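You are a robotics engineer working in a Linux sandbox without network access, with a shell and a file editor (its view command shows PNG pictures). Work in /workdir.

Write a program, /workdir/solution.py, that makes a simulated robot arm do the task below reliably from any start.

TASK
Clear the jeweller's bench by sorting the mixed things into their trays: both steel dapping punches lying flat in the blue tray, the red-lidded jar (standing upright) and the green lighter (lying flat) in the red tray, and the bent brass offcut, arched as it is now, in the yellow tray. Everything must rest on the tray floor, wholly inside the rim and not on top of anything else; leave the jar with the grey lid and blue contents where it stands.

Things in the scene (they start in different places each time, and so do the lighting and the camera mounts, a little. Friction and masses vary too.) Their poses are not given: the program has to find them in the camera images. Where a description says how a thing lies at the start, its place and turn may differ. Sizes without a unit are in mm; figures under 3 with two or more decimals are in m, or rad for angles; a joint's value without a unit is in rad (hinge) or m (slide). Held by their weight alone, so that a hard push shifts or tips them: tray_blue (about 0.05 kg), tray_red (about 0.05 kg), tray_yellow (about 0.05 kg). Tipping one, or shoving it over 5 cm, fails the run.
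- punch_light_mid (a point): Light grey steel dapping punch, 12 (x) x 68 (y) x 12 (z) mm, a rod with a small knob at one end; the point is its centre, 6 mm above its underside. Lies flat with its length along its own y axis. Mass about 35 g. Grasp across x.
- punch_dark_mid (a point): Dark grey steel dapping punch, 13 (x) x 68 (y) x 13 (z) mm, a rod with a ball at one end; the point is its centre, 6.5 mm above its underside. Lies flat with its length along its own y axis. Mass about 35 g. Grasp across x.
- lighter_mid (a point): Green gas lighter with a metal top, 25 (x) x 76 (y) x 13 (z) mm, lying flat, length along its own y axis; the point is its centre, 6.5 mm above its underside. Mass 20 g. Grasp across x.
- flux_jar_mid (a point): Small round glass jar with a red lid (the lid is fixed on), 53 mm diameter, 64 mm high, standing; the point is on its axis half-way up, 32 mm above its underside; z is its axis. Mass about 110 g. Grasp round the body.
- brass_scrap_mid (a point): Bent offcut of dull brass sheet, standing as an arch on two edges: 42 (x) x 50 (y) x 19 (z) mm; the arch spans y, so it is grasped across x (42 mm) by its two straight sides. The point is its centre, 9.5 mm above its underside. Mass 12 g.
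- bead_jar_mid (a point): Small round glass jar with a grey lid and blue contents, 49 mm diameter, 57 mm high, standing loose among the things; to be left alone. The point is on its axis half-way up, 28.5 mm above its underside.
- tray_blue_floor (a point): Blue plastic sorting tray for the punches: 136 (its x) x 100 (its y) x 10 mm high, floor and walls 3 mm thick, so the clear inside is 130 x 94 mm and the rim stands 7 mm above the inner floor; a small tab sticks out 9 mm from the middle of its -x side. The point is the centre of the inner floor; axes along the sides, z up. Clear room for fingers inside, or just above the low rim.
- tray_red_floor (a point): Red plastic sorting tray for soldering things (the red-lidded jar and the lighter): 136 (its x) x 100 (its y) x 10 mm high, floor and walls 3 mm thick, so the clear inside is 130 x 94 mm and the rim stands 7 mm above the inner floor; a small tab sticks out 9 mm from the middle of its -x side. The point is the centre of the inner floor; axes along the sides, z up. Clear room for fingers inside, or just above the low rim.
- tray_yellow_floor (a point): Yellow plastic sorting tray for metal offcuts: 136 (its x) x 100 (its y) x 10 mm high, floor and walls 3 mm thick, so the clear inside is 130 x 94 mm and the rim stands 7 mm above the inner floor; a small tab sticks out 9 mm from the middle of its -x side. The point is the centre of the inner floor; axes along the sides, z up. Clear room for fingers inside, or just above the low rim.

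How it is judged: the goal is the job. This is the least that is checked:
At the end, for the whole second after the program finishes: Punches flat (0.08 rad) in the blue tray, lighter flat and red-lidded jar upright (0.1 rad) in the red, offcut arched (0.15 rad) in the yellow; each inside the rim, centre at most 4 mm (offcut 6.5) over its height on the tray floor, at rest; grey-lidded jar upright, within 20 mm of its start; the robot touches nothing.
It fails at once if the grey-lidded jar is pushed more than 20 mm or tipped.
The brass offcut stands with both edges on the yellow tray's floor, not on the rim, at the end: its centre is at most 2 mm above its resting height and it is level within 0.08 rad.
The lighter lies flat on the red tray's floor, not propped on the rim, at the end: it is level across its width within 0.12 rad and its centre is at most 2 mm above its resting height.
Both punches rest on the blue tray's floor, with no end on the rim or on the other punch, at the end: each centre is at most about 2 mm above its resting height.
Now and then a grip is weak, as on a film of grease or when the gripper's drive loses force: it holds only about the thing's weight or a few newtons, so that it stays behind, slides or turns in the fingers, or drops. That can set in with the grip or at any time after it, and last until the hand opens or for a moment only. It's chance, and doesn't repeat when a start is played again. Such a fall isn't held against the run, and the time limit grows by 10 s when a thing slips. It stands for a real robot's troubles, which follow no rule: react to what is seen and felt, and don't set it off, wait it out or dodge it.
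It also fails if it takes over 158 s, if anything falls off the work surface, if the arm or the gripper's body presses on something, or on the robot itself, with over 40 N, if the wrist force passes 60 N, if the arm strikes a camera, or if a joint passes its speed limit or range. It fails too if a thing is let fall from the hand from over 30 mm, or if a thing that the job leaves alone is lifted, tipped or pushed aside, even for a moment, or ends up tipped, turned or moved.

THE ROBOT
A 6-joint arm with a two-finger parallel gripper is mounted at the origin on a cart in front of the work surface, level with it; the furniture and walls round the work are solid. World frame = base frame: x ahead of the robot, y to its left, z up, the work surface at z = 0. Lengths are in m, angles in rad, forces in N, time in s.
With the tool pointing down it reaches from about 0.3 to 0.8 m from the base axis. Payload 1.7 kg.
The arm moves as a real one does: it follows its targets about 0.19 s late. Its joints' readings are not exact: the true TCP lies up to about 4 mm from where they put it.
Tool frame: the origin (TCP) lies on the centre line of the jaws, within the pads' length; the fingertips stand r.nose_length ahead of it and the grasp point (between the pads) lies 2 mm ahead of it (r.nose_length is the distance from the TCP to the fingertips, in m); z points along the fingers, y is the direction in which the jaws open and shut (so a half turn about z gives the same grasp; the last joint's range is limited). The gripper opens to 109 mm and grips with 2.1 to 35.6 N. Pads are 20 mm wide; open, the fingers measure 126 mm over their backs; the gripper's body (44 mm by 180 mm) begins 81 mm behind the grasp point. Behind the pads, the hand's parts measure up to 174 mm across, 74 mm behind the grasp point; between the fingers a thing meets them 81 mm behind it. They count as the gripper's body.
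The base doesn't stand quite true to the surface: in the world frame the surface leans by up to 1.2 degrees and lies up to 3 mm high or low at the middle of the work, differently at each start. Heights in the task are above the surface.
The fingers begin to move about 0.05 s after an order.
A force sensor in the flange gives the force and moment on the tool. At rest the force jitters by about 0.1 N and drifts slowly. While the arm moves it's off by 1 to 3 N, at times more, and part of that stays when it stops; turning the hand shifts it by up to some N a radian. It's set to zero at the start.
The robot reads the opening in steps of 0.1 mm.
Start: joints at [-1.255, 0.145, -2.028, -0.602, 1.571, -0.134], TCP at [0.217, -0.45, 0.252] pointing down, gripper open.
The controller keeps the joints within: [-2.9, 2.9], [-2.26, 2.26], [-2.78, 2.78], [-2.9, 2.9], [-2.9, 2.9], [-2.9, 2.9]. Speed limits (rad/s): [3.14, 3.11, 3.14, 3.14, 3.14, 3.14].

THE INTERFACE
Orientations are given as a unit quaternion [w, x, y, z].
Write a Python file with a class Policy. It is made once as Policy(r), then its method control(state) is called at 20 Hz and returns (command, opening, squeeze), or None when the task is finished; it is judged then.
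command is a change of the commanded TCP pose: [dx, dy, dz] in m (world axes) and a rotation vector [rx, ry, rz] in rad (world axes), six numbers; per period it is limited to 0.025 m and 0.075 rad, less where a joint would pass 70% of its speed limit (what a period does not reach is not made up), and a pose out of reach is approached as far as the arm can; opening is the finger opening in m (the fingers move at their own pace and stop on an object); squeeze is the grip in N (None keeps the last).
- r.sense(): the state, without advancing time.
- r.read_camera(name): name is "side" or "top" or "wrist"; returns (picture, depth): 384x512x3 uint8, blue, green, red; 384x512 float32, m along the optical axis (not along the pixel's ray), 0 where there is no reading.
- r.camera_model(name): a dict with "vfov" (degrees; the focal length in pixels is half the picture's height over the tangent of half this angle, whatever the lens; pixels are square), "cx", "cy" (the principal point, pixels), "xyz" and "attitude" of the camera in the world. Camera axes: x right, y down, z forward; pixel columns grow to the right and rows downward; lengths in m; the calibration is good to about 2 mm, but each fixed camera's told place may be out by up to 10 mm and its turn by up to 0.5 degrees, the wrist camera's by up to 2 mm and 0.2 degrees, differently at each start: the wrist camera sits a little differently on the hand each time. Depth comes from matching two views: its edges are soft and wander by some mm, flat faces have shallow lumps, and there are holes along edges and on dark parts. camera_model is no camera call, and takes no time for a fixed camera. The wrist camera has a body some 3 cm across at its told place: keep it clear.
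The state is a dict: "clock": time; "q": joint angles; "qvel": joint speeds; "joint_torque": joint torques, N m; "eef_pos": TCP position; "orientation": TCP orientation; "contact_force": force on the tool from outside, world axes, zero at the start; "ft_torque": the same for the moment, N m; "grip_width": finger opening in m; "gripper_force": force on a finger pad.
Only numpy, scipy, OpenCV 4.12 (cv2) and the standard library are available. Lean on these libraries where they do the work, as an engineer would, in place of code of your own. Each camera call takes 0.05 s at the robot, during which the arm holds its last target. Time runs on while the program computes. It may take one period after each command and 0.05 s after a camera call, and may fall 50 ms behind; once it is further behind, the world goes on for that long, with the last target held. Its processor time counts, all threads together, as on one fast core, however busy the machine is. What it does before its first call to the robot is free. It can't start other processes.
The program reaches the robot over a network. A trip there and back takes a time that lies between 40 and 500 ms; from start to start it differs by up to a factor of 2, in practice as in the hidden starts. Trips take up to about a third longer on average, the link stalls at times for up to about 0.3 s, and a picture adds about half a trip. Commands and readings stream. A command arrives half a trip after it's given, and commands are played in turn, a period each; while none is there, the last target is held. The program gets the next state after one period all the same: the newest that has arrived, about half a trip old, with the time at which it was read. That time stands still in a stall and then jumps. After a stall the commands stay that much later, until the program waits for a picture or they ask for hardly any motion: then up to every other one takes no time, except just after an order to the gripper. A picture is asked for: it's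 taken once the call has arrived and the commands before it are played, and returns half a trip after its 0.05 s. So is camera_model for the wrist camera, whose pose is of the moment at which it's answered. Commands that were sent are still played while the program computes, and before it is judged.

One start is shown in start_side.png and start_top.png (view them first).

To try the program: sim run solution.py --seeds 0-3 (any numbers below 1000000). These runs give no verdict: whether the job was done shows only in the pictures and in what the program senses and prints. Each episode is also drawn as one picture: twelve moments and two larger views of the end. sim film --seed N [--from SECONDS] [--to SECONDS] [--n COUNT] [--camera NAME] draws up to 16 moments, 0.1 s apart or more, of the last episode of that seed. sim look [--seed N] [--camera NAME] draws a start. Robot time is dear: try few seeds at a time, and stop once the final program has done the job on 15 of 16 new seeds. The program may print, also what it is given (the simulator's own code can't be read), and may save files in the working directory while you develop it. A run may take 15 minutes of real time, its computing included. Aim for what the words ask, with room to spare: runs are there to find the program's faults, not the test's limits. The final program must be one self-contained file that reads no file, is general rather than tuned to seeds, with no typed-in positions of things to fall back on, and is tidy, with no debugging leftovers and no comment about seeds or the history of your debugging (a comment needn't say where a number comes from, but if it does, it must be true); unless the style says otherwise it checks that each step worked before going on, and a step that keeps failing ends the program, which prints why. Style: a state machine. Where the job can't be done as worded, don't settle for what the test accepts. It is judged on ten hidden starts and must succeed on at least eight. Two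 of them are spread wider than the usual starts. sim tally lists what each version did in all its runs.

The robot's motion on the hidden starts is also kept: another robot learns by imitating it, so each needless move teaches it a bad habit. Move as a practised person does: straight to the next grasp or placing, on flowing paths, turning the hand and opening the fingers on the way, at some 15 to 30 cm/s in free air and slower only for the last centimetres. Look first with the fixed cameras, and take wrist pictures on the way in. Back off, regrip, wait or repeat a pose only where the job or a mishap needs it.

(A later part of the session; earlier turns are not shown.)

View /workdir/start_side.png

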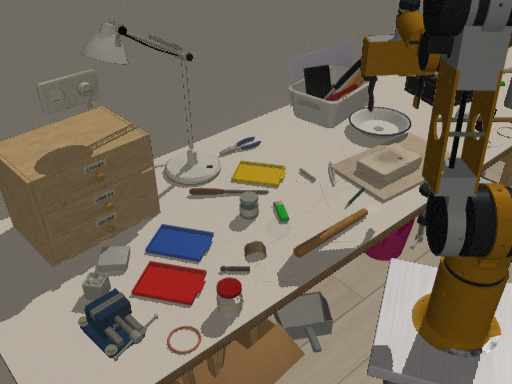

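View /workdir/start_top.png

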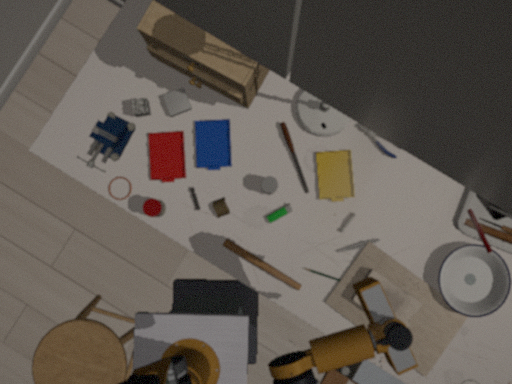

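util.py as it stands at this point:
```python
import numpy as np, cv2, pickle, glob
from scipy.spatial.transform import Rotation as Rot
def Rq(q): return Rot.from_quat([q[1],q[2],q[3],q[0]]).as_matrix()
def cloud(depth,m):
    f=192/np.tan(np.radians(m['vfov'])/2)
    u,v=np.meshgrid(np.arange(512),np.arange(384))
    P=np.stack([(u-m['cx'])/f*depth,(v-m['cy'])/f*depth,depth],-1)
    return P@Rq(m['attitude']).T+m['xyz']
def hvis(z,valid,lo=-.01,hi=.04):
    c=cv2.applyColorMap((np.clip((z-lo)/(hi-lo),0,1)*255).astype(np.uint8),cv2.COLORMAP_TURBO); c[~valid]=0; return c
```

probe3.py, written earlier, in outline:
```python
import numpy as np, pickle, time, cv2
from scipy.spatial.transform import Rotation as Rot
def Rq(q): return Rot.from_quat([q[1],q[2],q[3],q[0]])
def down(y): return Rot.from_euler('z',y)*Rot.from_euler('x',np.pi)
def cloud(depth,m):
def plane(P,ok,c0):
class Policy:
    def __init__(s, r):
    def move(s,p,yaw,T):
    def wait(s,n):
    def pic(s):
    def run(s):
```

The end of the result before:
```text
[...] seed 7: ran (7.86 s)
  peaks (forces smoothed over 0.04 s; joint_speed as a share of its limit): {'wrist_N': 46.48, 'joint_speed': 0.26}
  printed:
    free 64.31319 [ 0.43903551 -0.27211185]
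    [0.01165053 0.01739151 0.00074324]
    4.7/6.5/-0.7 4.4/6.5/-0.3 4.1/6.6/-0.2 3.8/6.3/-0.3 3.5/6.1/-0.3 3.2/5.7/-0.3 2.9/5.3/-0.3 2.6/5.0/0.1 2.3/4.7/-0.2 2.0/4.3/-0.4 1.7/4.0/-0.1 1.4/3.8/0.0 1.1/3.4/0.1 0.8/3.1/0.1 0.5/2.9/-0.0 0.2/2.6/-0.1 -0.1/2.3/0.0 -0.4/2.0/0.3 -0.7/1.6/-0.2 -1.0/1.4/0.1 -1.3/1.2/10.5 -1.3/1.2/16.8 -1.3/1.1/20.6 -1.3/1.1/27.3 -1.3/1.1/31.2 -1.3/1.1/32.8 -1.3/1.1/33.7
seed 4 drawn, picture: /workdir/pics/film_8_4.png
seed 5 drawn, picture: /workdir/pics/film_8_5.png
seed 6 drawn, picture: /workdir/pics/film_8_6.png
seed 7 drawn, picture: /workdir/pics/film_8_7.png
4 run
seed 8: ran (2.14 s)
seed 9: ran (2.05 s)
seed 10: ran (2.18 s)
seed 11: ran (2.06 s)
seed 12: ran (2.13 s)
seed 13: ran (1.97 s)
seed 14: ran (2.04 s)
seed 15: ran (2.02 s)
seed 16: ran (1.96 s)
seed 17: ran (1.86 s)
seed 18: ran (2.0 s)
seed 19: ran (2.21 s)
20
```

```bash
cd /workdir; cat > v4.py <<'E'
from util import *
np.set_printoptions(suppress=True,linewidth=200,precision=2)
rows=[]
for f in sorted(glob.glob('data/touch*')):
    d=pickle.load(open(f,'rb'));im,dp=d['wrist'];m=d['wrist_m'];s=d['s0']
    T=(cloud(dp,m)-s['eef_pos'])@Rq(s['orientation'])
    b,g,r=[im[...,i].astype(float) for i in range(3)]
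    pad=(r>2.5*b+8)&(T[...,2]<.03)&(T[...,2]>-.03)&(dp>0)
    print(d['rows'][-1],'body',np.median(T[350:380,100:400].reshape(-1,3),0)*1e3, 'pads',[T[pad&(T[...,1]*k>0)].mean(0)*1e3 for k in(-1,1)])
    for (i2,d2),m2,a,bb,c,p in d['pics']:
        P=cloud(d2,m2);ok=(d2>0)&(abs(P[...,2])<.015)
    g=np.clip(im.astype(float)*2,0,255).astype(np.uint8)
    rows.append(np.hstack([cv2.resize(g[220:300,125:185],None,fx=6,fy=6,interpolation=0),cv2.resize(g[220:300,345:405],None,fx=6,fy=6,interpolation=0)]))
cv2.imwrite('m.png',np.vstack([np.hstack(rows[:2]),np.hstack(rows[2:])]))
E
python3 v4.py
```

View /workdir/m.png

```text
1.7/4.3/41.3 body [ 22.55  -5.81 -95.85] pads [array([  0.79, -55.62,  -6.64]), array([ 1.93, 55.77, -4.11])]
-4.0/-1.5/36.4 body [ 22.81  -5.77 -95.8 ] pads [array([  2.72, -53.98,  -8.76]), array([ 2.07, 56.29, -7.3 ])]
-1.0/1.3/25.0 body [ 23.81  -5.77 -96.74] pads [array([  2.91, -54.8 ,  -5.19]), array([ 3.43, 55.69, -5.02])]
-1.3/1.1/33.7 body [ 22.32  -5.73 -95.21] pads [array([  1.29, -55.79,  -6.49]), array([ 1.58, 54.95, -5.32])]
```

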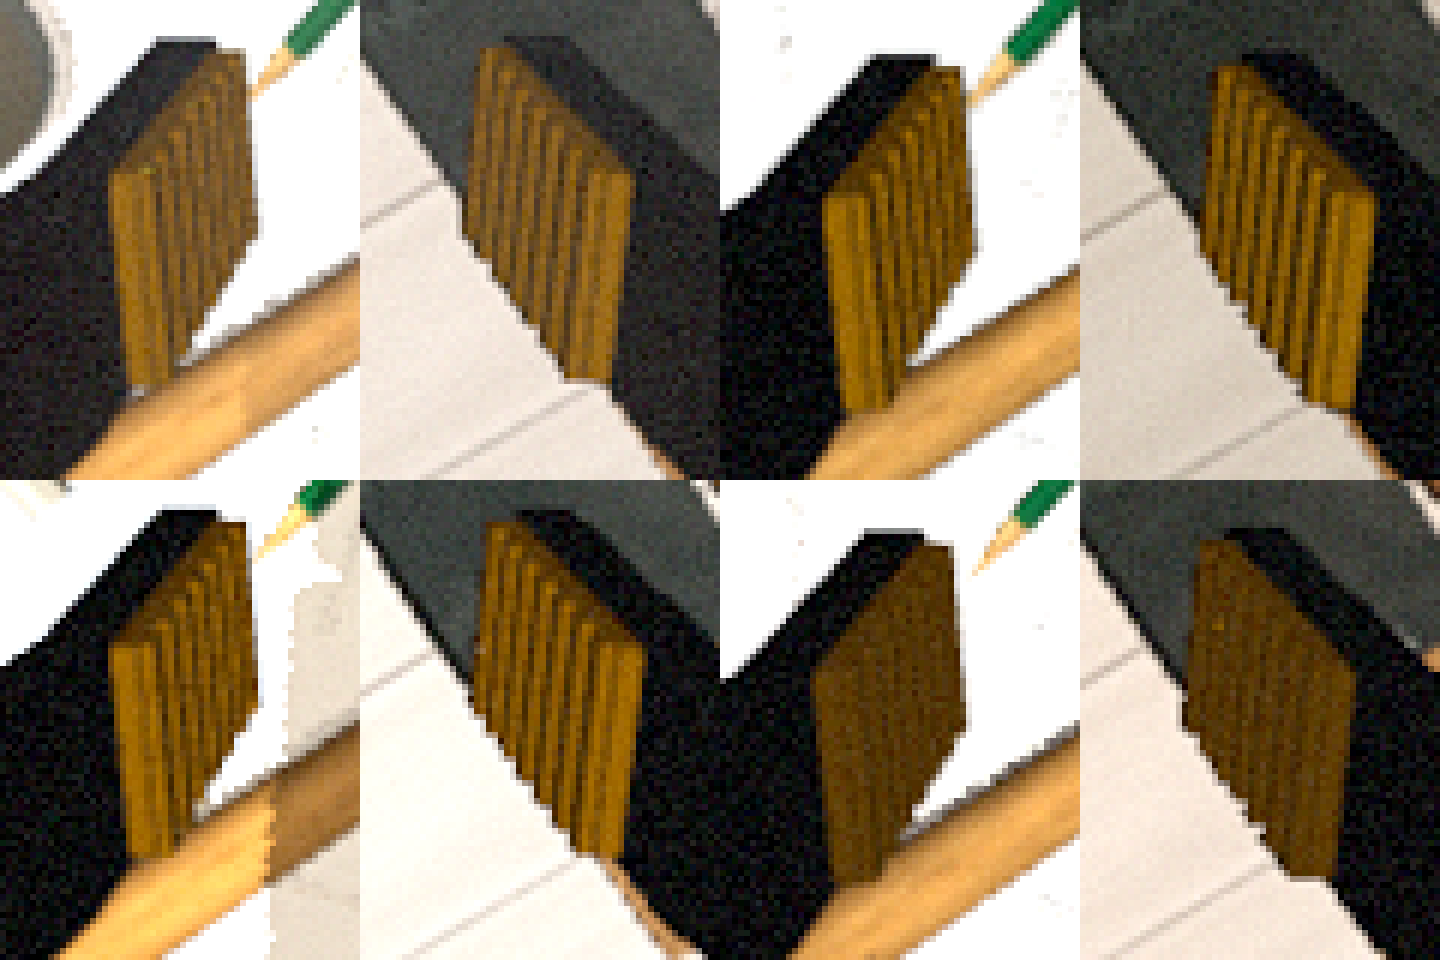

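```bash
cd /workdir; cat > v5.py <<'E'
from util import *
from probe3 import plane
np.set_printoptions(suppress=True,linewidth=200,precision=4)
for f in sorted(glob.glob('data/touch*')):
    d=pickle.load(open(f,'rb'));xy=d['pics'][1][5][:2];print(d['rows'][-1],xy, 'touch z',d['log'][-1][0]['eef_pos'][2]-.014)
    for (im,dp),m,a,bb,c,p in d['pics']:
        P=cloud(dp,m);ok=(dp>0)&(np.linalg.norm(P[...,:2]-xy,axis=-1)<.08)
        k=plane(P,ok,xy);h=P[...,2]-(P[...,:2]-xy)@k[:2]-k[2]
        g=(h>.055)&(h<.07)&(im[...,2]>2.2*im[...,1].astype(float))
        T=(P-c['eef_pos'])@Rq(c['orientation'])
        pad=(im[...,2]>2.5*im[...,0].astype(float)+8)&(T[...,2]<.03)&(T[...,2]>-.03)&(dp>0)
        print('   ',k,np.median(dp[ok]),'lid',np.median(h[g]) if g.sum() else 0,(c['eef_pos']-p)*1e3, np.median(dp[355:380,100:400]))
for f in sorted(glob.glob('data/start*')):
    d=pickle.load(open(f,'rb'));im,dp=d['wrist'];m=d['wrist_m'];P=cloud(dp,m)
    k=plane(P,dp>0,[.3,-.45]);h=P[...,2]-(P[...,:2]-[.3,-.45])@k[:2]-k[2]
    fl=(P[...,2]<-.5)&(dp>0)
    print(k,np.median(dp[355:380,100:400]),np.median(h[80:130,280:340]),np.median(h[fl]))
E
python3 v5.py
```

```text
1.7/4.3/41.3 [ 0.445  -0.2441] touch z 0.005874853643507991
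    [-0.0076 -0.0003  0.0018] 0.08141758 lid 0.06406971780288968 [-0.6107 -0.8843  1.0617] 0.06326674
    [-0.0109 -0.0001  0.0016] 0.090036176 lid 0.05973652127361803 [ 0.273  -0.4576  1.0486] 0.06328507
-4.0/-1.5/36.4 [ 0.505  -0.1415] touch z 0.004585647066248583
    [-0.0117  0.0043  0.0067] 0.13034058 lid 0 [-1.4248 -1.2895  1.3026] 0.06341292
    [-0.0108  0.0058  0.0061] 0.13636985 lid 0 [ 0.2914 -0.6935  1.6451] 0.06342458
-1.0/1.3/25.0 [ 0.5529 -0.2341] touch z 0.0008859329151863372
    [ 0.0055  0.0172 -0.0006] 0.34609592 lid 0.0634629886736704 [-0.5133 -0.8575  1.0126] 0.061793737
    [ 0.0045  0.0157 -0.0004] 0.0860829 lid 0.057601896932927096 [ 0.32   -0.6124  2.0066] 0.06178216
-1.3/1.1/33.7 [ 0.439  -0.2721] touch z 0.0018234533058927565
    [0.0134 0.0179 0.0002] 0.1270448 lid 0.06345649228384423 [-1.0806 -0.8871  1.1744] 0.06350945
    [0.0117 0.0174 0.0007] 0.12437315 lid 0.058533051711121206 [ 1.0563 -0.7306  2.2163] 0.063516825
[-0.0247 -0.018   0.0058] 0.06496115 0.03436271720175063 -0.7760284624870522
[ 0.0001 -0.0116  0.005 ] 0.065036505 0.033920604323421276 -0.7661635788537343
[-0.0138 -0.0324  0.009 ] 0.06384206 0.034187422214183916 -0.7641322917767563
[-0.0192 -0.0112  0.0079] 0.064821966 0.03396781228903982 -0.7673509514380088
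[-0.0044 -0.0247  0.0012] 0.06557361 0.03397282550960306 -0.7726560359524834
[-0.0123 -0.0249  0.0059] 0.064419754 0.03400465026467262 -0.7687804908439556
[ 0.0107 -0.0314  0.0075] 0.06281245 0.034013881420481715 -0.7671881304213325
[ 0.0068 -0.0295  0.0031] 0.06516953 0.034043645823402115 -0.7718482454620028
[-0.0168 -0.0172  0.0064] 0.06393178 0.0339285884039813 -0.7682745618147452
[-0.0077  0.0028 -0.0007] 0.062801965 0.03408031686106922 -0.7728345707373208
[ 0.0053 -0.0136  0.0051] 0.06478177 0.03406651910876897 -0.7709890892951612
[-0.0009 -0.0078  0.    ] 0.062449366 0.034113097770538836 -0.7705718327950484
[-0.0134 -0.0249  0.0106] 0.06484588 0.034634743014163354 -0.7722459048758994
[ 0.0079 -0.0137  0.0014] 0.064338624 0.033726479157021656 -0.7664988355577571
```

```bash
cd /workdir; cat > v6.py <<'E'
from util import *
np.set_printoptions(suppress=True,linewidth=200,precision=2)
tiles=[]
for f in sorted(glob.glob('data/touch*'))+sorted(glob.glob('data/s*')):
    d=pickle.load(open(f,'rb'));im,dp=d['wrist'];m=d['wrist_m'];s=d['s0']
    g=cv2.GaussianBlur(im.astype(np.float32),(0,0),.8);b,gg,r=cv2.split(g)
    pad=(r-b>18)&(b<.33*r+3)
    out=[];ms=[]
    for u0 in(125,345):
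        p=pad[215:305,u0:u0+60].astype(np.uint8);p=cv2.morphologyEx(p,cv2.MORPH_OPEN,np.ones((3,3)))
        n,l,st,c=cv2.connectedComponentsWithStats(p);k=1+st[1:,4].argmax();out.append(np.r_[c[k]+[u0,215],st[k,4]]);ms.append(l==k)
        t=im[215:305,u0:u0+60].copy()*1;t[(l==k)^(cv2.erode((l==k).astype(np.uint8),np.ones((3,3)))>0)]=255;tiles.append(t)
    a,b=out
    dd=[np.median(dp[215:305,u0:u0+60][(cv2.erode(k.astype(np.uint8),np.ones((7,7)))>0)&(dp[215:305,u0:u0+60]>0)])*1e3 for u0,k in zip((125,345),ms)]
    print(d.get('rows',[''])[-1].ljust(16),a,b,'sep %.2f'%(b[0]-a[0]),(a+b)[:2]/2,np.array(dd),s['grip_width'],m['vfov'],m['cx'])
cv2.imwrite('m.png',cv2.resize(np.vstack([np.hstack(tiles[i:i+10]) for i in range(0,40,10)]),None,fx=3,fy=3,interpolation=0))
E
python3 v6.py
```

View /workdir/m.png

```text
1.7/4.3/41.3     [152.61 259.84 673.  ] [376.31 255.23 961.  ] sep 223.70 [264.46 257.54] [151.39 155.77] 0.10877200000000001 62.54263679569352 256.06877639099764
-4.0/-1.5/36.4   [153.63 260.46 982.  ] [ 379.4  258.4 1102. ] sep 225.77 [266.51 259.43] [149.39 152.35] 0.10877200000000001 62.54263679569352 256.06877639099764
-1.0/1.3/25.0    [154.36 256.22 968.  ] [ 377.82  253.76 1059.  ] sep 223.46 [266.09 254.99] [151.59 154.16] 0.10877200000000001 62.54263679569352 256.06877639099764
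-1.3/1.1/33.7    [151.98 259.78 965.  ] [ 376.29  257.16 1035.  ] sep 224.30 [264.14 258.47] [151.43 154.68] 0.10877200000000001 62.54263679569352 256.06877639099764
                 [ 154.64  269.23 1572.  ] [374.68 258.54 960.  ] sep 220.04 [264.66 263.89] [152.22 155.52] 0.10877200000000001 62.54263679569352 256.06877639099764
                 [154.42 260.87 951.  ] [ 378.32  258.99 1079.  ] sep 223.90 [266.37 259.93] [151.33 154.64] 0.10877200000000001 62.54263679569352 256.06877639099764
                 [149.08 280.61  66.  ] [380.71 258.56 820.  ] sep 231.64 [264.9  269.58] [   nan 149.49] 0.10877200000000001 62.54263679569352 256.06877639099764
                 [ 155.71  269.4  1580.  ] [ 373.49  257.74 1058.  ] sep 217.77 [264.6  263.57] [154.57 155.46] 0.10877200000000001 62.54263679569352 256.06877639099764
                 [155.3  260.35 949.  ] [ 377.44  259.18 1080.  ] sep 222.14 [266.37 259.77] [153.02 155.87] 0.10877200000000001 62.54263679569352 256.06877639099764
                 [ 155.45  270.28 1681.  ] [ 376.19  258.36 1068.  ] sep 220.74 [265.82 264.32] [158.07 154.82] 0.10877200000000001 62.54263679569352 256.06877639099764
                 [151.96 258.25 975.  ] [ 377.86  256.92 1089.  ] sep 225.90 [264.91 257.58] [149.55 154.19] 0.10877200000000001 62.54263679569352 256.06877639099764
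                 [153.97 261.37 912.  ] [386.27 268.12 256.  ] sep 232.29 [270.12 264.75] [151.49 146.76] 0.10877200000000001 62.54263679569352 256.06877639099764
                 [150.8 274.2 213. ] [ 379.87  257.84 1012.  ] sep 229.07 [265.33 266.02] [148.13 153.43] 0.10877200000000001 62.54263679569352 256.06877639099764
                 [142.43 265.62 289.  ] [374.76 258.13 984.  ] sep 232.34 [258.59 261.88] [144.78 151.97] 0.10877200000000001 62.54263679569352 256.06877639099764
                 [ 153.46  262.22 1009.  ] [ 378.4   260.39 1097.  ] sep 224.94 [265.93 261.31] [150.07 152.86] 0.10877200000000001 62.54263679569352 256.06877639099764
                 [ 154.91  269.23 1750.  ] [ 377.73  256.22 1105.  ] sep 222.82 [266.32 262.73] [158.14 154.18] 0.10877200000000001 62.54263679569352 256.06877639099764
numpy/_core/fromnumeric.py:3860: RuntimeWarning: Mean of empty slice.
  return _methods._mean(a, axis=axis, dtype=dtype,
numpy/_core/_methods.py:144: RuntimeWarning: invalid value encountered in divide
  ret = ret.dtype.type(ret / rcount)
Traceback (most recent call last):
  File "/workdir/v6.py", line 11, in <module>
    n,l,st,c=cv2.connectedComponentsWithStats(p);k=1+st[1:,4].argmax();out.append(np.r_[c[k]+[u0,215],st[k,4]]);ms.append(l==k)
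                                                     ~~~~~~~~~~~~~~~^^
ValueError: attempt to get argmax of an empty sequence
```

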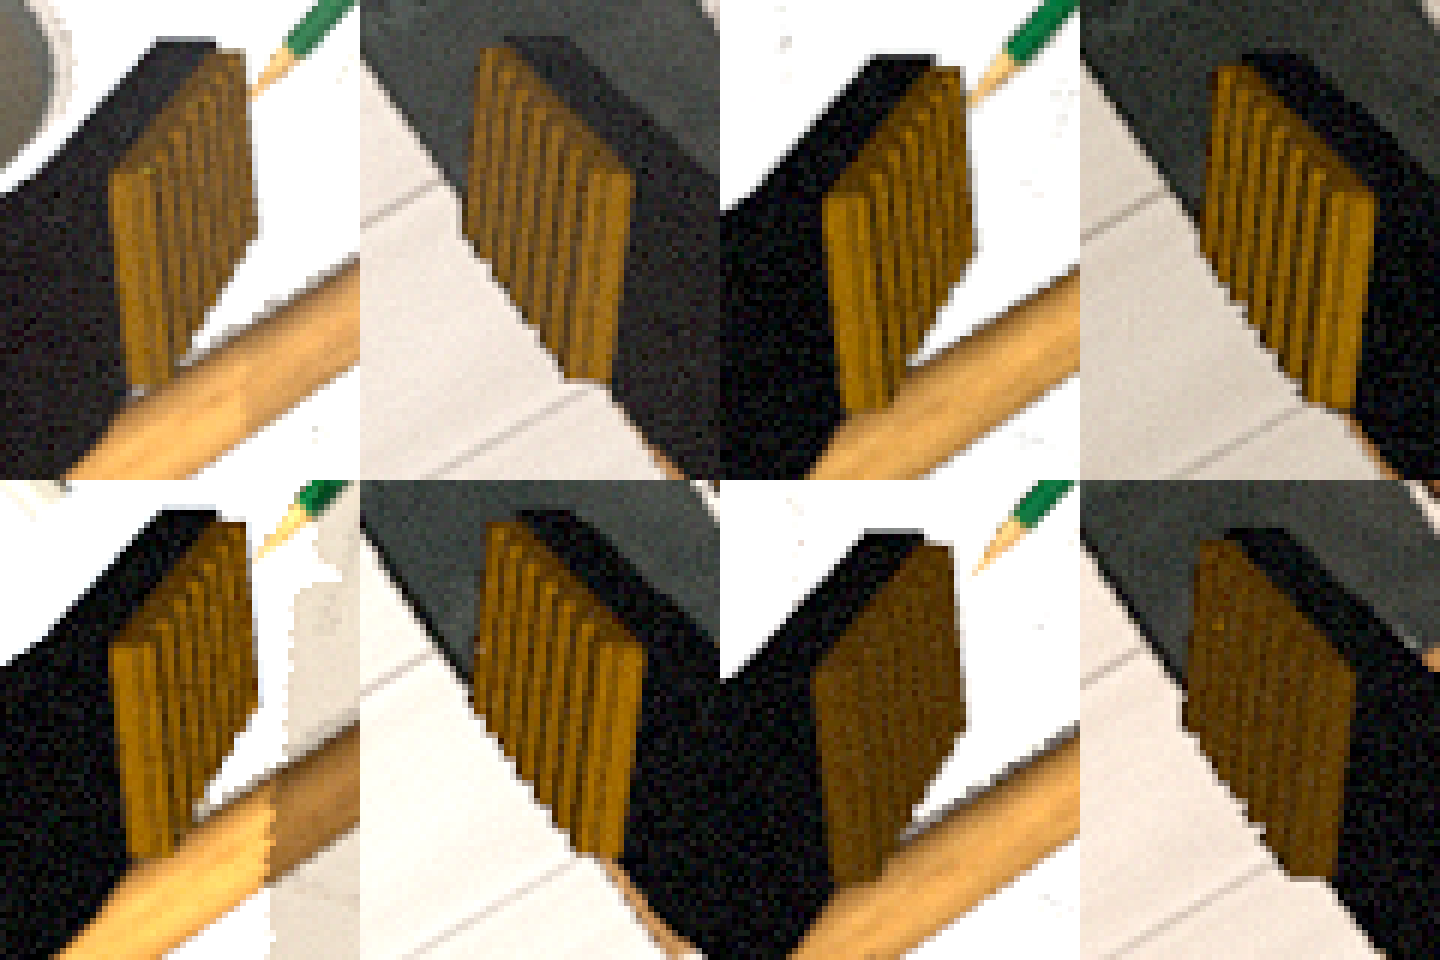

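```bash
cd /workdir; cat > v7.py <<'E'
from util import *
np.set_printoptions(suppress=True,linewidth=200,precision=2)
def edge(prof):
    a,b=prof[:3].mean(),prof[-3:].mean(); return np.clip((prof-b)/(a-b),-.2,1.2).sum()-.5
tiles=[]
for f in sorted(glob.glob('data/touch*'))+sorted(glob.glob('data/surv*')):
    d=pickle.load(open(f,'rb'));print(d.get('rows',[''])[-1])
    for (im,dp),m,s in [(d['wrist'],d['wrist_m'],d['s0'])]+[(p[0],p[1],p[4]) for p in d['pics'][:3]]:
        T=(cloud(dp,m)-s['eef_pos'])@Rq(s['orientation'])*1e3
        g=im[...,0].astype(float)
        rows=[328+edge(g[328:348,u]) for u in range(250,280)]
        tip=[]
        o=s['grip_width']
        for sg in(-1,1):
            u=int(round(256+316.2*(sg*(o/2+.005)+.0046)/.173))
            tip.append(218+edge(g[218:236,u-1:u+2].mean(1)))
        fx=[np.median(T[...,0][(dp>0)&(T[...,2]>z0)&(T[...,2]<z0+15)&(abs(T[...,1])>o*500+4)&(abs(T[...,1])<o*500+12)]) for z0 in(-60,-40,-20)]
        print('   o %.3f bodyx %.2f'%(o,np.median(T[350:380,100:400,0])),'row %.2f'%np.median(rows),'tip',np.array(tip),'fx',np.array(fx))
    tiles.append(cv2.resize(np.clip(d['pics'][1][0][0][200:384,130:400]*2.,0,255).astype(np.uint8),None,fx=2,fy=2))
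cv2.imwrite('m.png',np.vstack([np.hstack(tiles[:3]),np.hstack(tiles[3:])]))
E
python3 v7.py
```

View /workdir/m.png

```text
1.7/4.3/41.3
   o 0.109 bodyx 22.55 row 336.30 tip [226.05 227.02] fx [ 9.25  3.67 10.23]
   o 0.030 bodyx 22.62 row nan tip [225.87 226.27] fx [10.29  7.44 10.19]
   o 0.030 bodyx 22.61 row 336.78 tip [225.68 225.33] fx [10.4   7.71 10.16]
-4.0/-1.5/36.4
   o 0.109 bodyx 22.81 row 338.31 tip [228.73 228.36] fx [ 7.42  5.25 10.15]
   o 0.030 bodyx 22.54 row 333.40 tip [228.64 228.53] fx [10.24  6.74  9.9 ]
   o 0.030 bodyx 22.53 row 338.47 tip [226.32 226.29] fx [10.31  7.13  9.92]
-1.0/1.3/25.0
   o 0.109 bodyx 23.81 row 335.35 tip [224.51 225.35] fx [ 9.88  4.1  10.47]
   o 0.030 bodyx 23.79 row nan tip [224.22 224.54] fx [11.53  8.1  11.37]
   o 0.030 bodyx 23.80 row nan tip [224.15 224.76] fx [11.74  9.82 11.43]
-1.3/1.1/33.7
   o 0.109 bodyx 22.32 row 334.90 tip [227.94 227.45] fx [7.17 2.78 9.38]
   o 0.030 bodyx 22.27 row 333.75 tip [229.45 228.3 ] fx [10.    6.35  9.69]
   o 0.030 bodyx 22.36 row 334.97 tip [227.59 228.83] fx [9.96 6.07 9.69]

   o 0.109 bodyx 22.42 row 335.64 tip [227.8  229.31] fx [ 7.76  3.38 10.06]
   o 0.109 bodyx 22.47 row 335.83 tip [227.87 228.17] fx [ 7.73  4.01 10.11]
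   o 0.070 bodyx 22.47 row 335.58 tip [227.89 227.7 ] fx [9.53 4.96 9.98]
   o 0.040 bodyx 22.49 row 335.41 tip [227.71 228.96] fx [10.04  6.78 10.1 ]

   o 0.109 bodyx 21.18 row 338.30 tip [229.37 229.46] fx [7.35 2.17 8.25]
   o 0.109 bodyx 21.21 row 338.57 tip [229.3  227.66] fx [6.63 3.68 8.26]
   o 0.070 bodyx 21.22 row 338.44 tip [229.33 229.82] fx [8.49 3.79 9.02]
   o 0.040 bodyx 21.21 row 338.53 tip [229.37 230.79] fx [8.97 4.86 8.94]
/workdir/v7.py:4: RuntimeWarning: divide by zero encountered in divide
  a,b=prof[:3].mean(),prof[-3:].mean(); return np.clip((prof-b)/(a-b),-.2,1.2).sum()-.5
/workdir/v7.py:4: RuntimeWarning: invalid value encountered in divide
  a,b=prof[:3].mean(),prof[-3:].mean(); return np.clip((prof-b)/(a-b),-.2,1.2).sum()-.5
```

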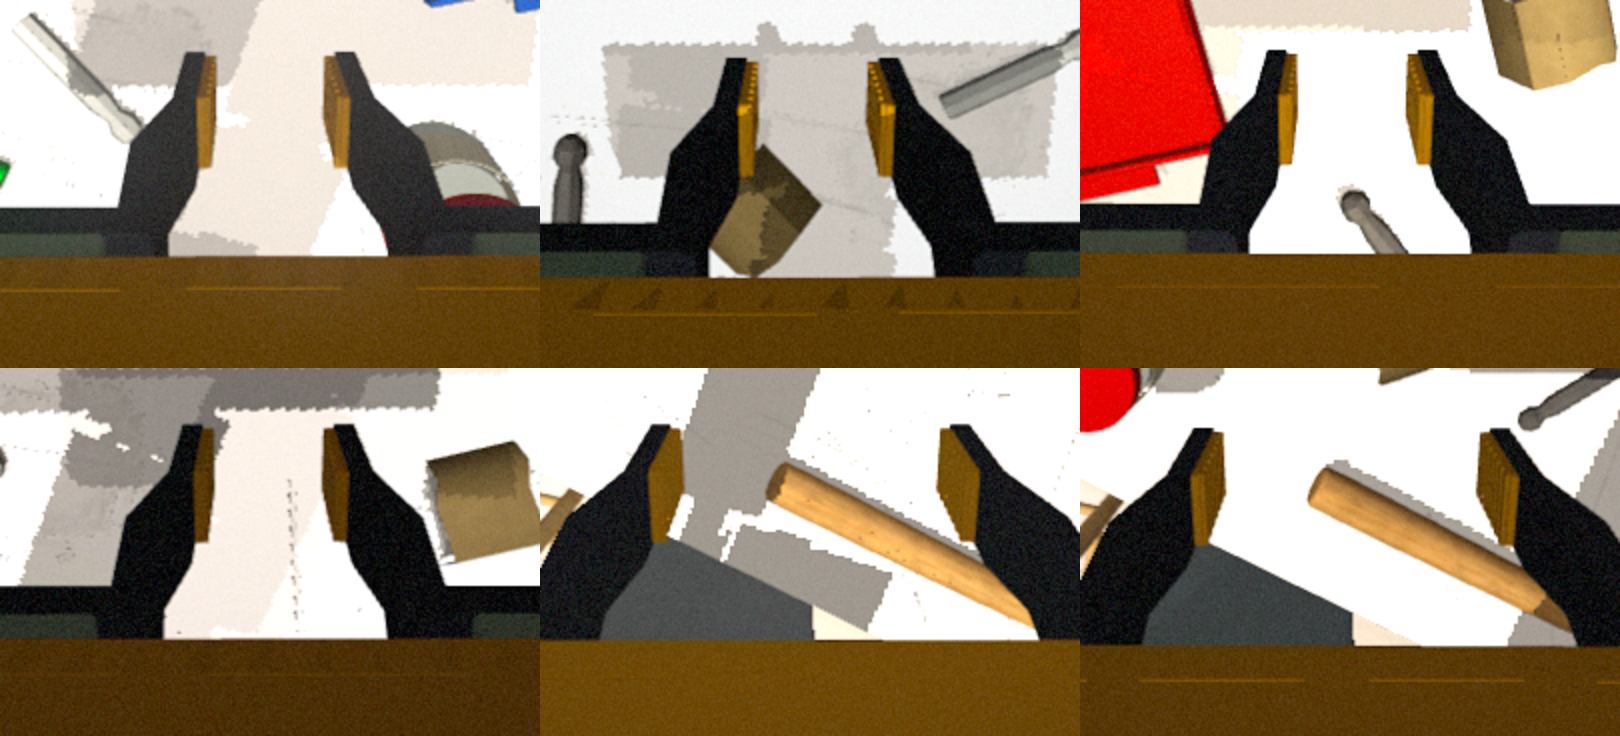

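```bash
cd /workdir; cat > v8.py <<'E'
from util import *
from probe3 import plane
def ortho(im,m,k,h):
    x,y=np.meshgrid(np.arange(.72,.28,-.002),np.arange(.25,-.55,-.002),indexing='ij')
    P=np.stack([x,y,k[0]*(x-.5)+k[1]*(y+.15)+k[2]+h],-1);C=(P-m['xyz'])@Rq(m['attitude']);f=192/np.tan(np.radians(m['vfov'])/2)
    return cv2.remap(im,(C[...,0]/C[...,2]*f+m['cx']).astype(np.float32),(C[...,1]/C[...,2]*f+m['cy']).astype(np.float32),cv2.INTER_LINEAR)
t=[]
for f in sorted(glob.glob('data/*'))[:20]:
    d=pickle.load(open(f,'rb'));o=[]
    for n in('top','side'):
        im,dp=d[n];m=d[n+'_m'];P=cloud(dp,m);k=plane(P,(dp>0)&(np.linalg.norm(P[...,:2]-[.5,-.15],axis=-1)<.3),[.5,-.15])
        a=ortho(im,m,k,.006);o.append(np.clip(a*(200/np.median(a)),0,255).astype(np.uint8))
    t.append(np.vstack(o))
cv2.imwrite('m.png',np.vstack([np.hstack(t[i:i+5]) for i in range(0,20,5)]))
E
python3 v8.py
```

View /workdir/m.png

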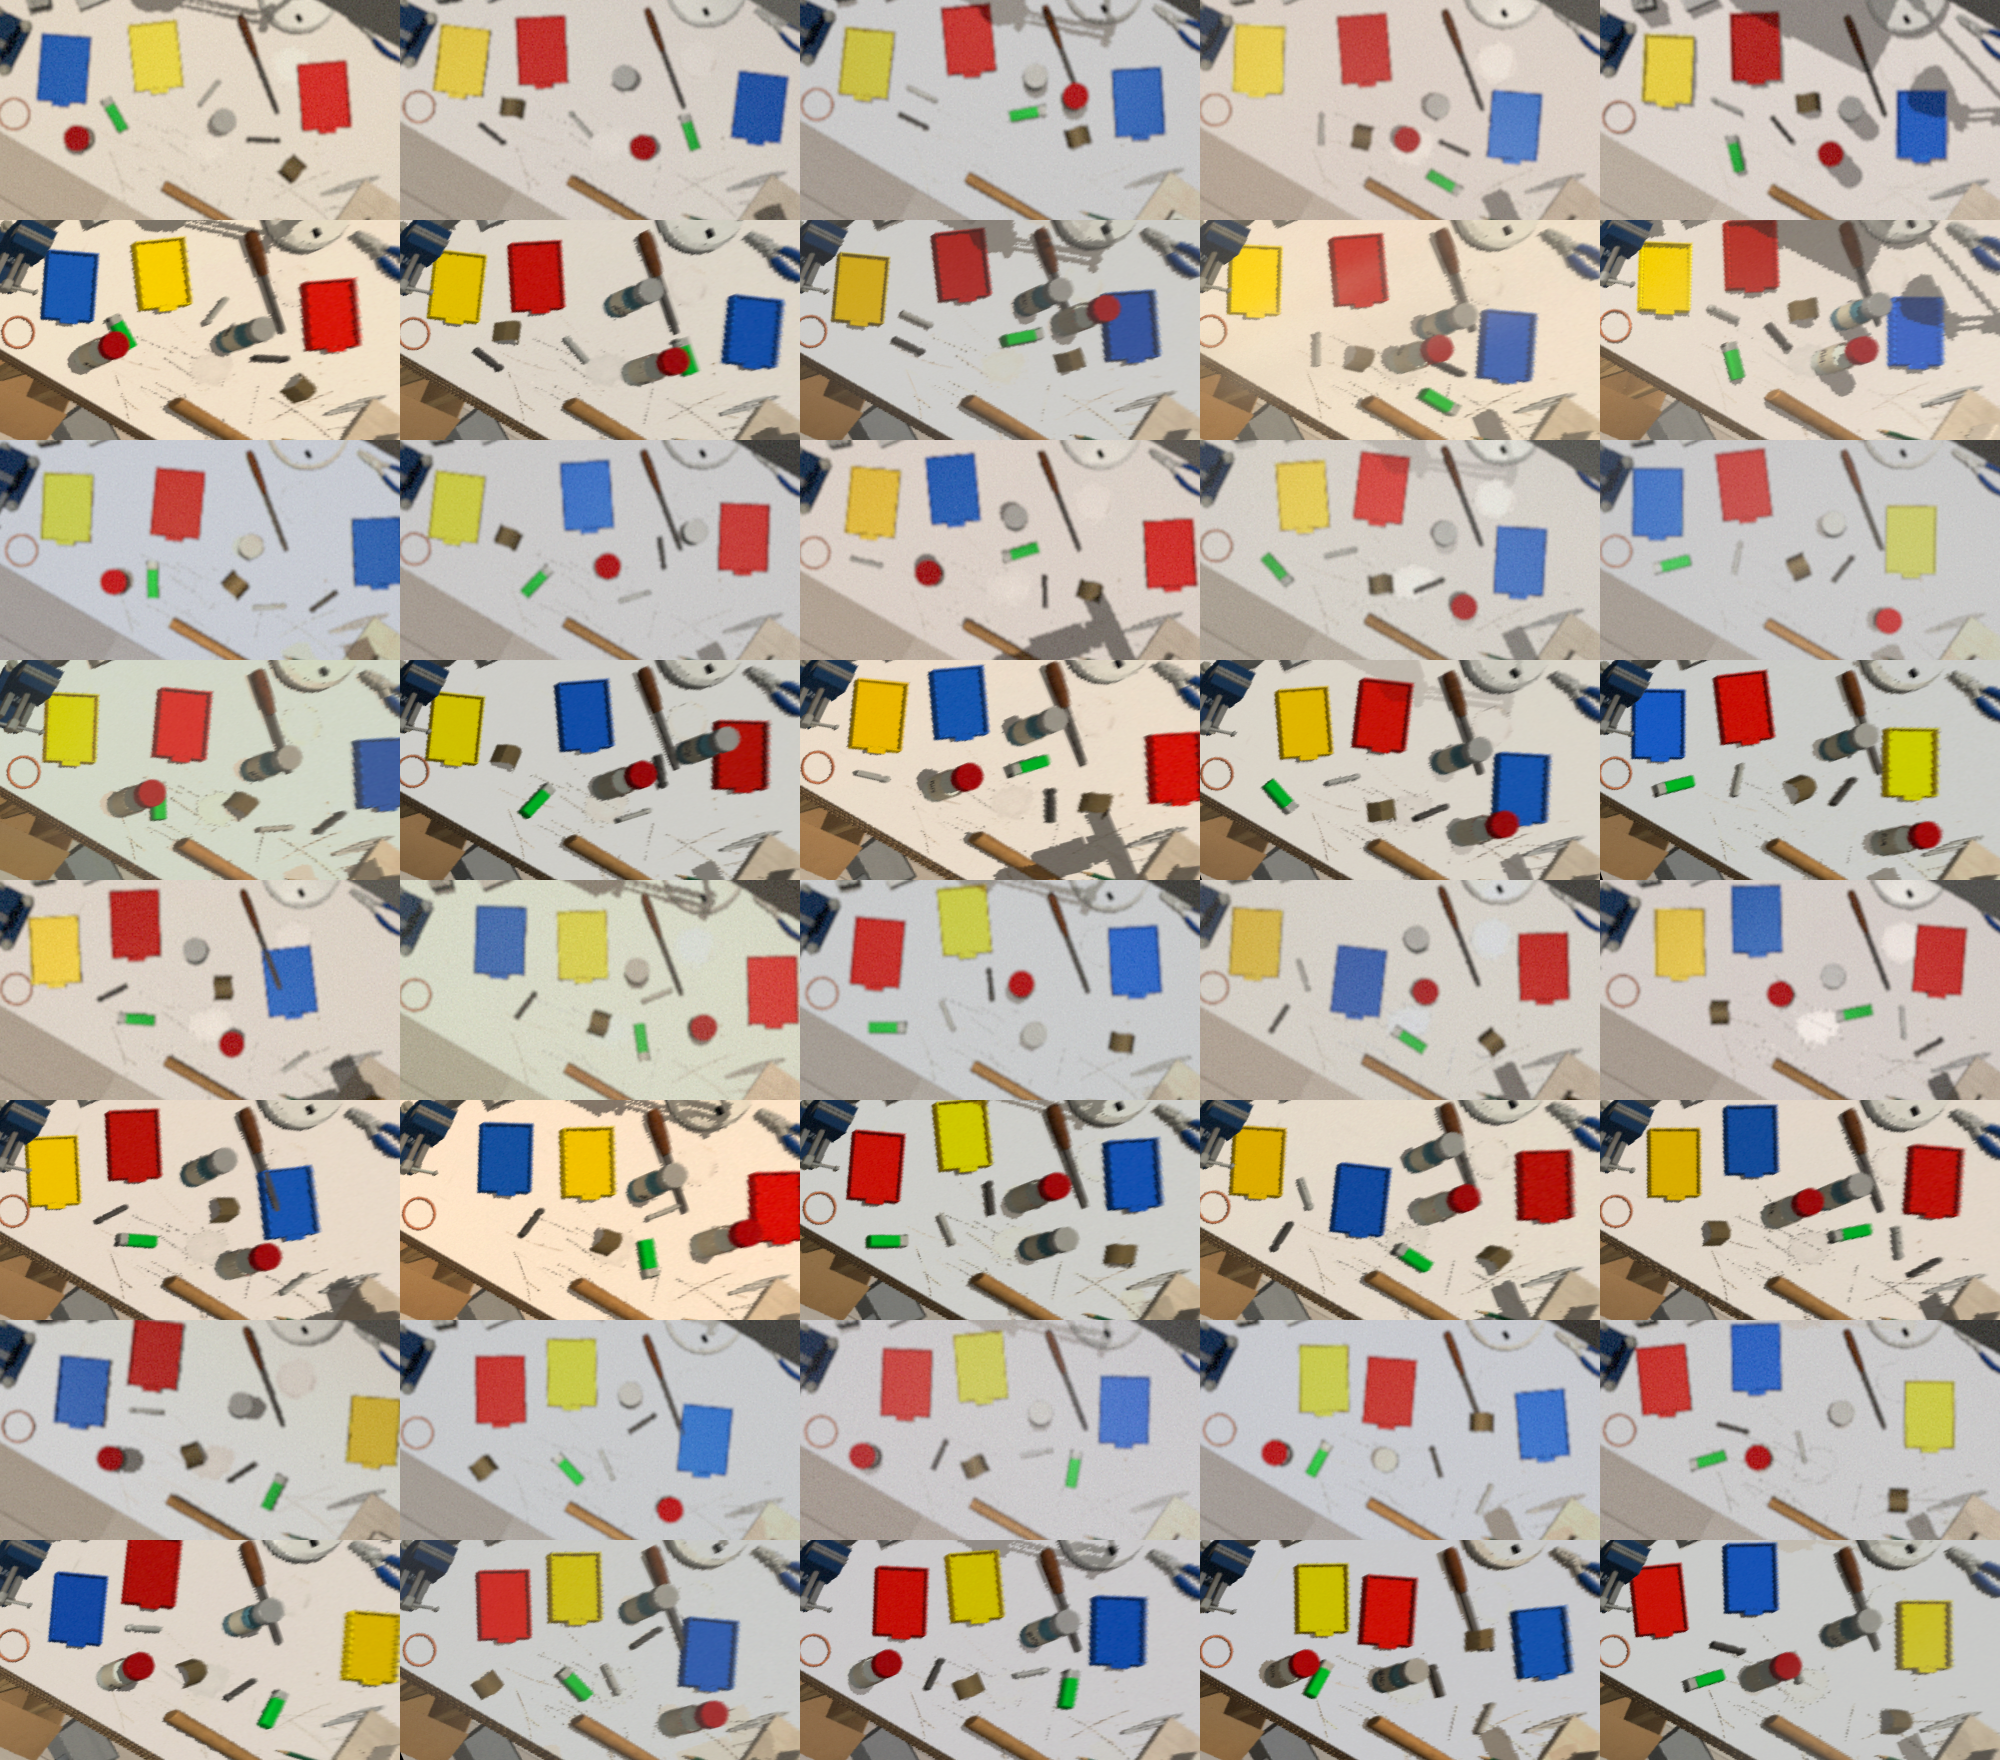

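```bash
cd /workdir; cat > v9.py <<'E'
from util import *
from probe3 import plane
t=[]
for f in sorted(glob.glob('data/touch*'))+sorted(glob.glob('data/surv*')):
    d=pickle.load(open(f,'rb'));(im,dp),m,a,b,c,p=d['pics'][0 if 'touch' in f else 4]
    dp=cv2.medianBlur(dp,3);P=cloud(dp,m);k=plane(P,dp>0,[.5,-.15]);h=P[...,2]-(P[...,:2]-[.5,-.15])@k[:2]-k[2]
    t.append(np.hstack([im,hvis(h,dp>0,0,.02)])[:320])
cv2.imwrite('m.png',np.vstack([np.hstack(t[i:i+2]) for i in(0,2,4)]))
import matplotlib; matplotlib.use('Agg'); import matplotlib.pyplot as plt
d=pickle.load(open(sorted(glob.glob('data/surv*'))[0],'rb'))
fig,ax=plt.subplots(2,2,figsize=(14,10))
for i,(idx,box) in enumerate([(2,(150,270,400,512)),(4,(160,280,0,115)),(3,(10,110,135,235))]):
    (im,dp),m,a,b,c,p=d['pics'][idx];P=cloud(dp,m);k=plane(P,dp>0,[.5,-.15]);h=P[...,2]-(P[...,:2]-[.5,-.15])@k[:2]-k[2]
    s=np.zeros(dp.shape,bool);s[box[0]:box[1],box[2]:box[3]]=1;s&=(dp>0)&(h>.002)&(h<.08)
    if i<2:
        top=s&(h>.061)&(h<.066);c0=cv2.minEnclosingCircle(P[top][:,:2].astype(np.float32))[0]
        ax.flat[i].scatter(np.linalg.norm(P[s][:,:2]-c0,axis=1)*1e3,h[s]*1e3,c=im[s][:,::-1]/255,s=3)
    else:
        q=P[s][:,:2]-P[s][:,:2].mean(0);ax.flat[2].scatter(q[:,0]*1e3,q[:,1]*1e3,c=h[s],s=9,cmap='turbo');ax.flat[2].axis('equal');ax.flat[3].scatter(q[:,1]*1e3,h[s]*1e3,s=2)
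plt.savefig('m2.png')
E
python3 v9.py
```

View /workdir/m.png

View /workdir/m2.png

```text
Traceback (most recent call last):
  File "/workdir/v9.py", line 9, in <module>
    import matplotlib; matplotlib.use('Agg'); import matplotlib.pyplot as plt
    ^^^^^^^^^^^^^^^^^
ModuleNotFoundError: No module named 'matplotlib'
```

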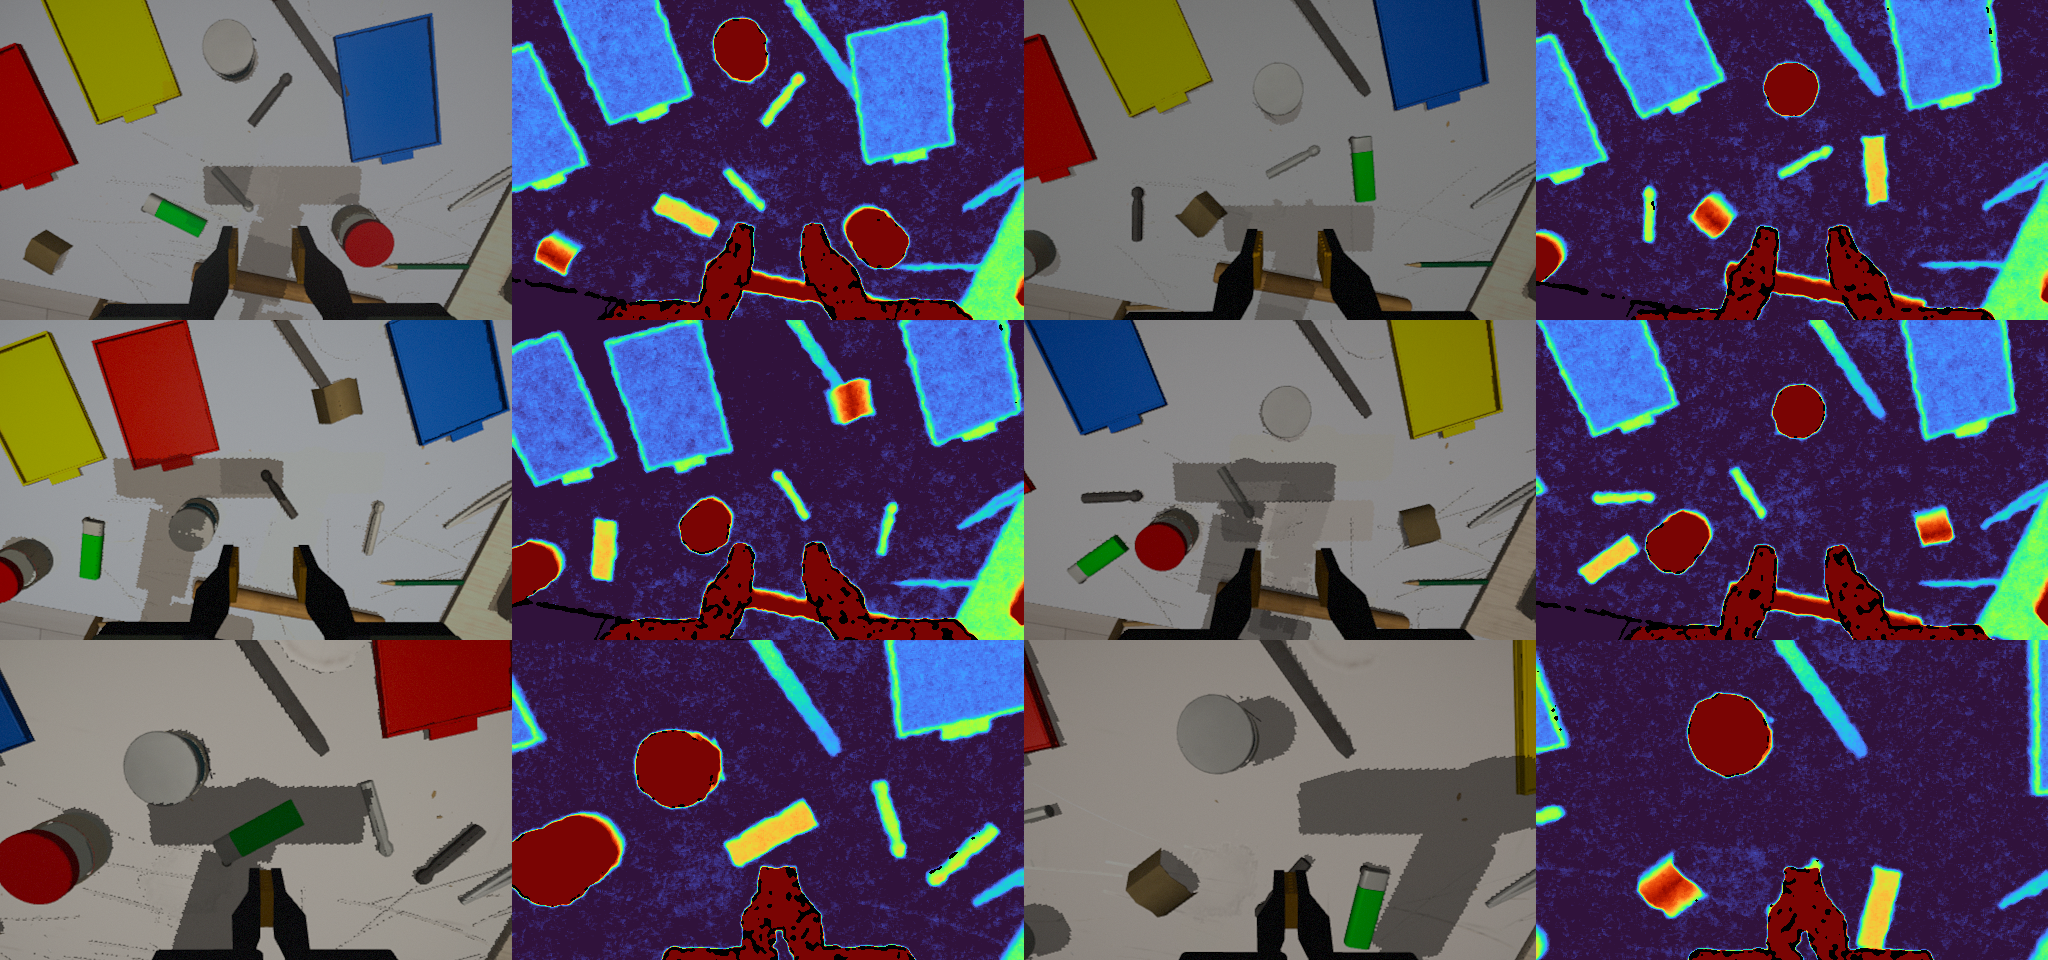

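```text
The path /workdir/m2.png does not exist. Please provide a valid path.
```

```bash
cd /workdir; cat > v9.py <<'E'
from util import *
from probe3 import plane
np.set_printoptions(suppress=True,linewidth=250,precision=1)
d=pickle.load(open(sorted(glob.glob('data/surv*'))[0],'rb'))
for i,(idx,box) in enumerate([(2,(150,270,400,512)),(4,(160,280,0,115)),(3,(10,110,135,235))]):
    (im,dp),m,a,b,c,p=d['pics'][idx];P=cloud(dp,m);k=plane(P,dp>0,[.5,-.15]);h=P[...,2]-(P[...,:2]-[.5,-.15])@k[:2]-k[2]
    s=np.zeros(dp.shape,bool);s[box[0]:box[1],box[2]:box[3]]=1;s&=(dp>0)&(h>.002)&(h<.08)
    if i<2:
        dr=(m['xyz'][:2]-P[s][:,:2].mean(0));dr/=np.linalg.norm(dr);a=P[s][:,:2]@dr;hh=h[s]
        print([(z,round(np.percentile(a[abs(hh*1e3-z)<1.5],95)*1e3,1),int(np.median(im[s][abs(hh*1e3-z)<1.5,1]))) for z in range(5,65,3)])
        if i==1: cv2.imwrite('m.png',cv2.resize(np.clip(im[150:290,:140]*1.6,0,255).astype(np.uint8),None,fx=5,fy=5))
    else:
        q=P[s][:,:2];hh=h[s];g=hh>.016;u=np.linalg.svd(q[g]-q[g].mean(0),full_matrices=False)[2];q=(q-q[g].mean(0))@u.T
        H=np.zeros((24,24));np.maximum.at(H,(np.clip(q[:,0]/.003+12,0,23).astype(int),np.clip(q[:,1]/.003+12,0,23).astype(int)),hh*1e3);print(H.round().astype(int))
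E
python3 v9.py
```

View /workdir/m.png

```text
[(5, np.float64(162.0), 70), (8, np.float64(162.0), 68), (11, np.float64(162.3), 67), (14, np.float64(162.7), 65), (17, np.float64(163.2), 64), (20, np.float64(163.5), 64), (23, np.float64(163.4), 63), (26, np.float64(162.7), 64), (29, np.float64(161.6), 74), (32, np.float64(161.9), 74), (35, np.float64(162.3), 68), (38, np.float64(149.8), 63), (41, np.float64(152.0), 55), (44, np.float64(154.0), 60), (47, np.float64(155.5), 7), (50, np.float64(157.7), 1), (53, np.float64(159.5), 3), (56, np.float64(160.5), 2), (59, np.float64(161.2), 2), (62, np.float64(159.6), 0)]
[(5, np.float64(211.0), 125), (8, np.float64(211.2), 64), (11, np.float64(211.2), 63), (14, np.float64(211.5), 62), (17, np.float64(211.7), 60), (20, np.float64(211.9), 60), (23, np.float64(211.6), 60), (26, np.float64(211.1), 59), (29, np.float64(210.6), 69), (32, np.float64(210.4), 69), (35, np.float64(210.8), 59), (38, np.float64(201.4), 69), (41, np.float64(202.3), 65), (44, np.float64(204.6), 51), (47, np.float64(205.7), 30), (50, np.float64(207.3), 11), (53, np.float64(209.1), 6), (56, np.float64(210.3), 1), (59, np.float64(210.7), 1), (62, np.float64(210.0), 0)]
[[ 0  0  0  0  0  0  0  0  0  0  0  0  0  0  0  0  0  0  0  0  0  0  0  0]
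 [ 0  0  0  0  0  0  0  0  0  0  0  0  0  0  0  0  0  2  0  0  0  0  0  0]
 [ 0  0  0  0  2  0  0  0  2  0  0  0  0  0  0  0  0  0  0  0  0  0  0  0]
 [ 0  0  0  0  0  0  0  0  0  0  3  5  5  4  5  4  3  0  0  2  0  0  0  0]
 [ 0  0  0  0  0  0  3  4  6  7  5 11 13 12 13 12  8  5  3  0  0  0  0  0]
 [ 0  0  0  0  0  6  7  9 13 13 15 17 18 17 17 17 14 13 10  7  3  0  0  0]
 [ 0  0  0  3  4  8 12 15 17 19 19 20 19 19 18 18 16 13 11 10  4  0  0  0]
 [ 0  0  0  2  6 11 15 17 18 19 21 21 20 19 19 18 16 14 12  9  5  0  0  0]
 [ 0  0  0  0  6 11 15 17 19 19 20 20 20 20 18 17 16 14 12 10  5  0  0  0]
 [ 0  0  0  0  5  8 14 18 18 19 20 21 20 19 19 17 16 14 12 10  4  0  0  0]
 [ 0  2  0  0  6  8 14 17 18 18 20 21 20 19 19 18 16 16 13  8  5  0  0  0]
 [ 0  0  0  0  4  8 13 16 17 19 19 21 21 19 19 18 17 15 12 10  6  0  0  0]
 [ 0  0  0  0  5  9 13 16 17 18 20 20 21 20 19 18 17 15 14 12  7  3  0  0]
 [ 0  0  0  0  5  9 13 16 17 19 19 21 20 19 18 18 17 15 14 12  8  3  0  0]
 [ 0  2  0  0  4  8 13 17 18 19 19 21 20 19 18 18 17 16 14 11  9  2  0  0]
 [ 0  0  0  0  3  7 12 16 18 19 19 21 20 20 18 17 17 17 13 12  9  3  0  0]
 [ 0  0  0  0  4  7 11 16 17 19 20 20 20 20 19 18 17 16 14 12  8  3  0  0]
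 [ 0  0  0  0  3  8 13 16 18 18 19 21 20 19 18 17 15 14 14 12  9  3  0  0]
 [ 2  0  0  0  0  6 12 17 18 18 19 19 17  3  2  0  0  0  4  9  6  0  0  0]
 [ 0  0  0  0  0  2  6 12 11  0  0  0  0  0  0  0  0  0  0  0  0  0  0  0]
 [ 0  0  0  0  0  0  0  2  0  0  0  0  0  0  0  0  0  0  0  0  0  0  0  0]
 [ 0  0  0  0  0  0  0  0  3  0  0  0  0  0  0  0  0  0  0  0  0  0  0  0]
 [ 0  0  0  0  0  0  0  0  0  0  0  0  0  0  0  0  0  0  0  0  0  0  0  0]
 [ 0  0  0  0  0  0  0  0  0  0  0  0  0  0  0  0  0  0  0  0  0  0  0  0]]
```

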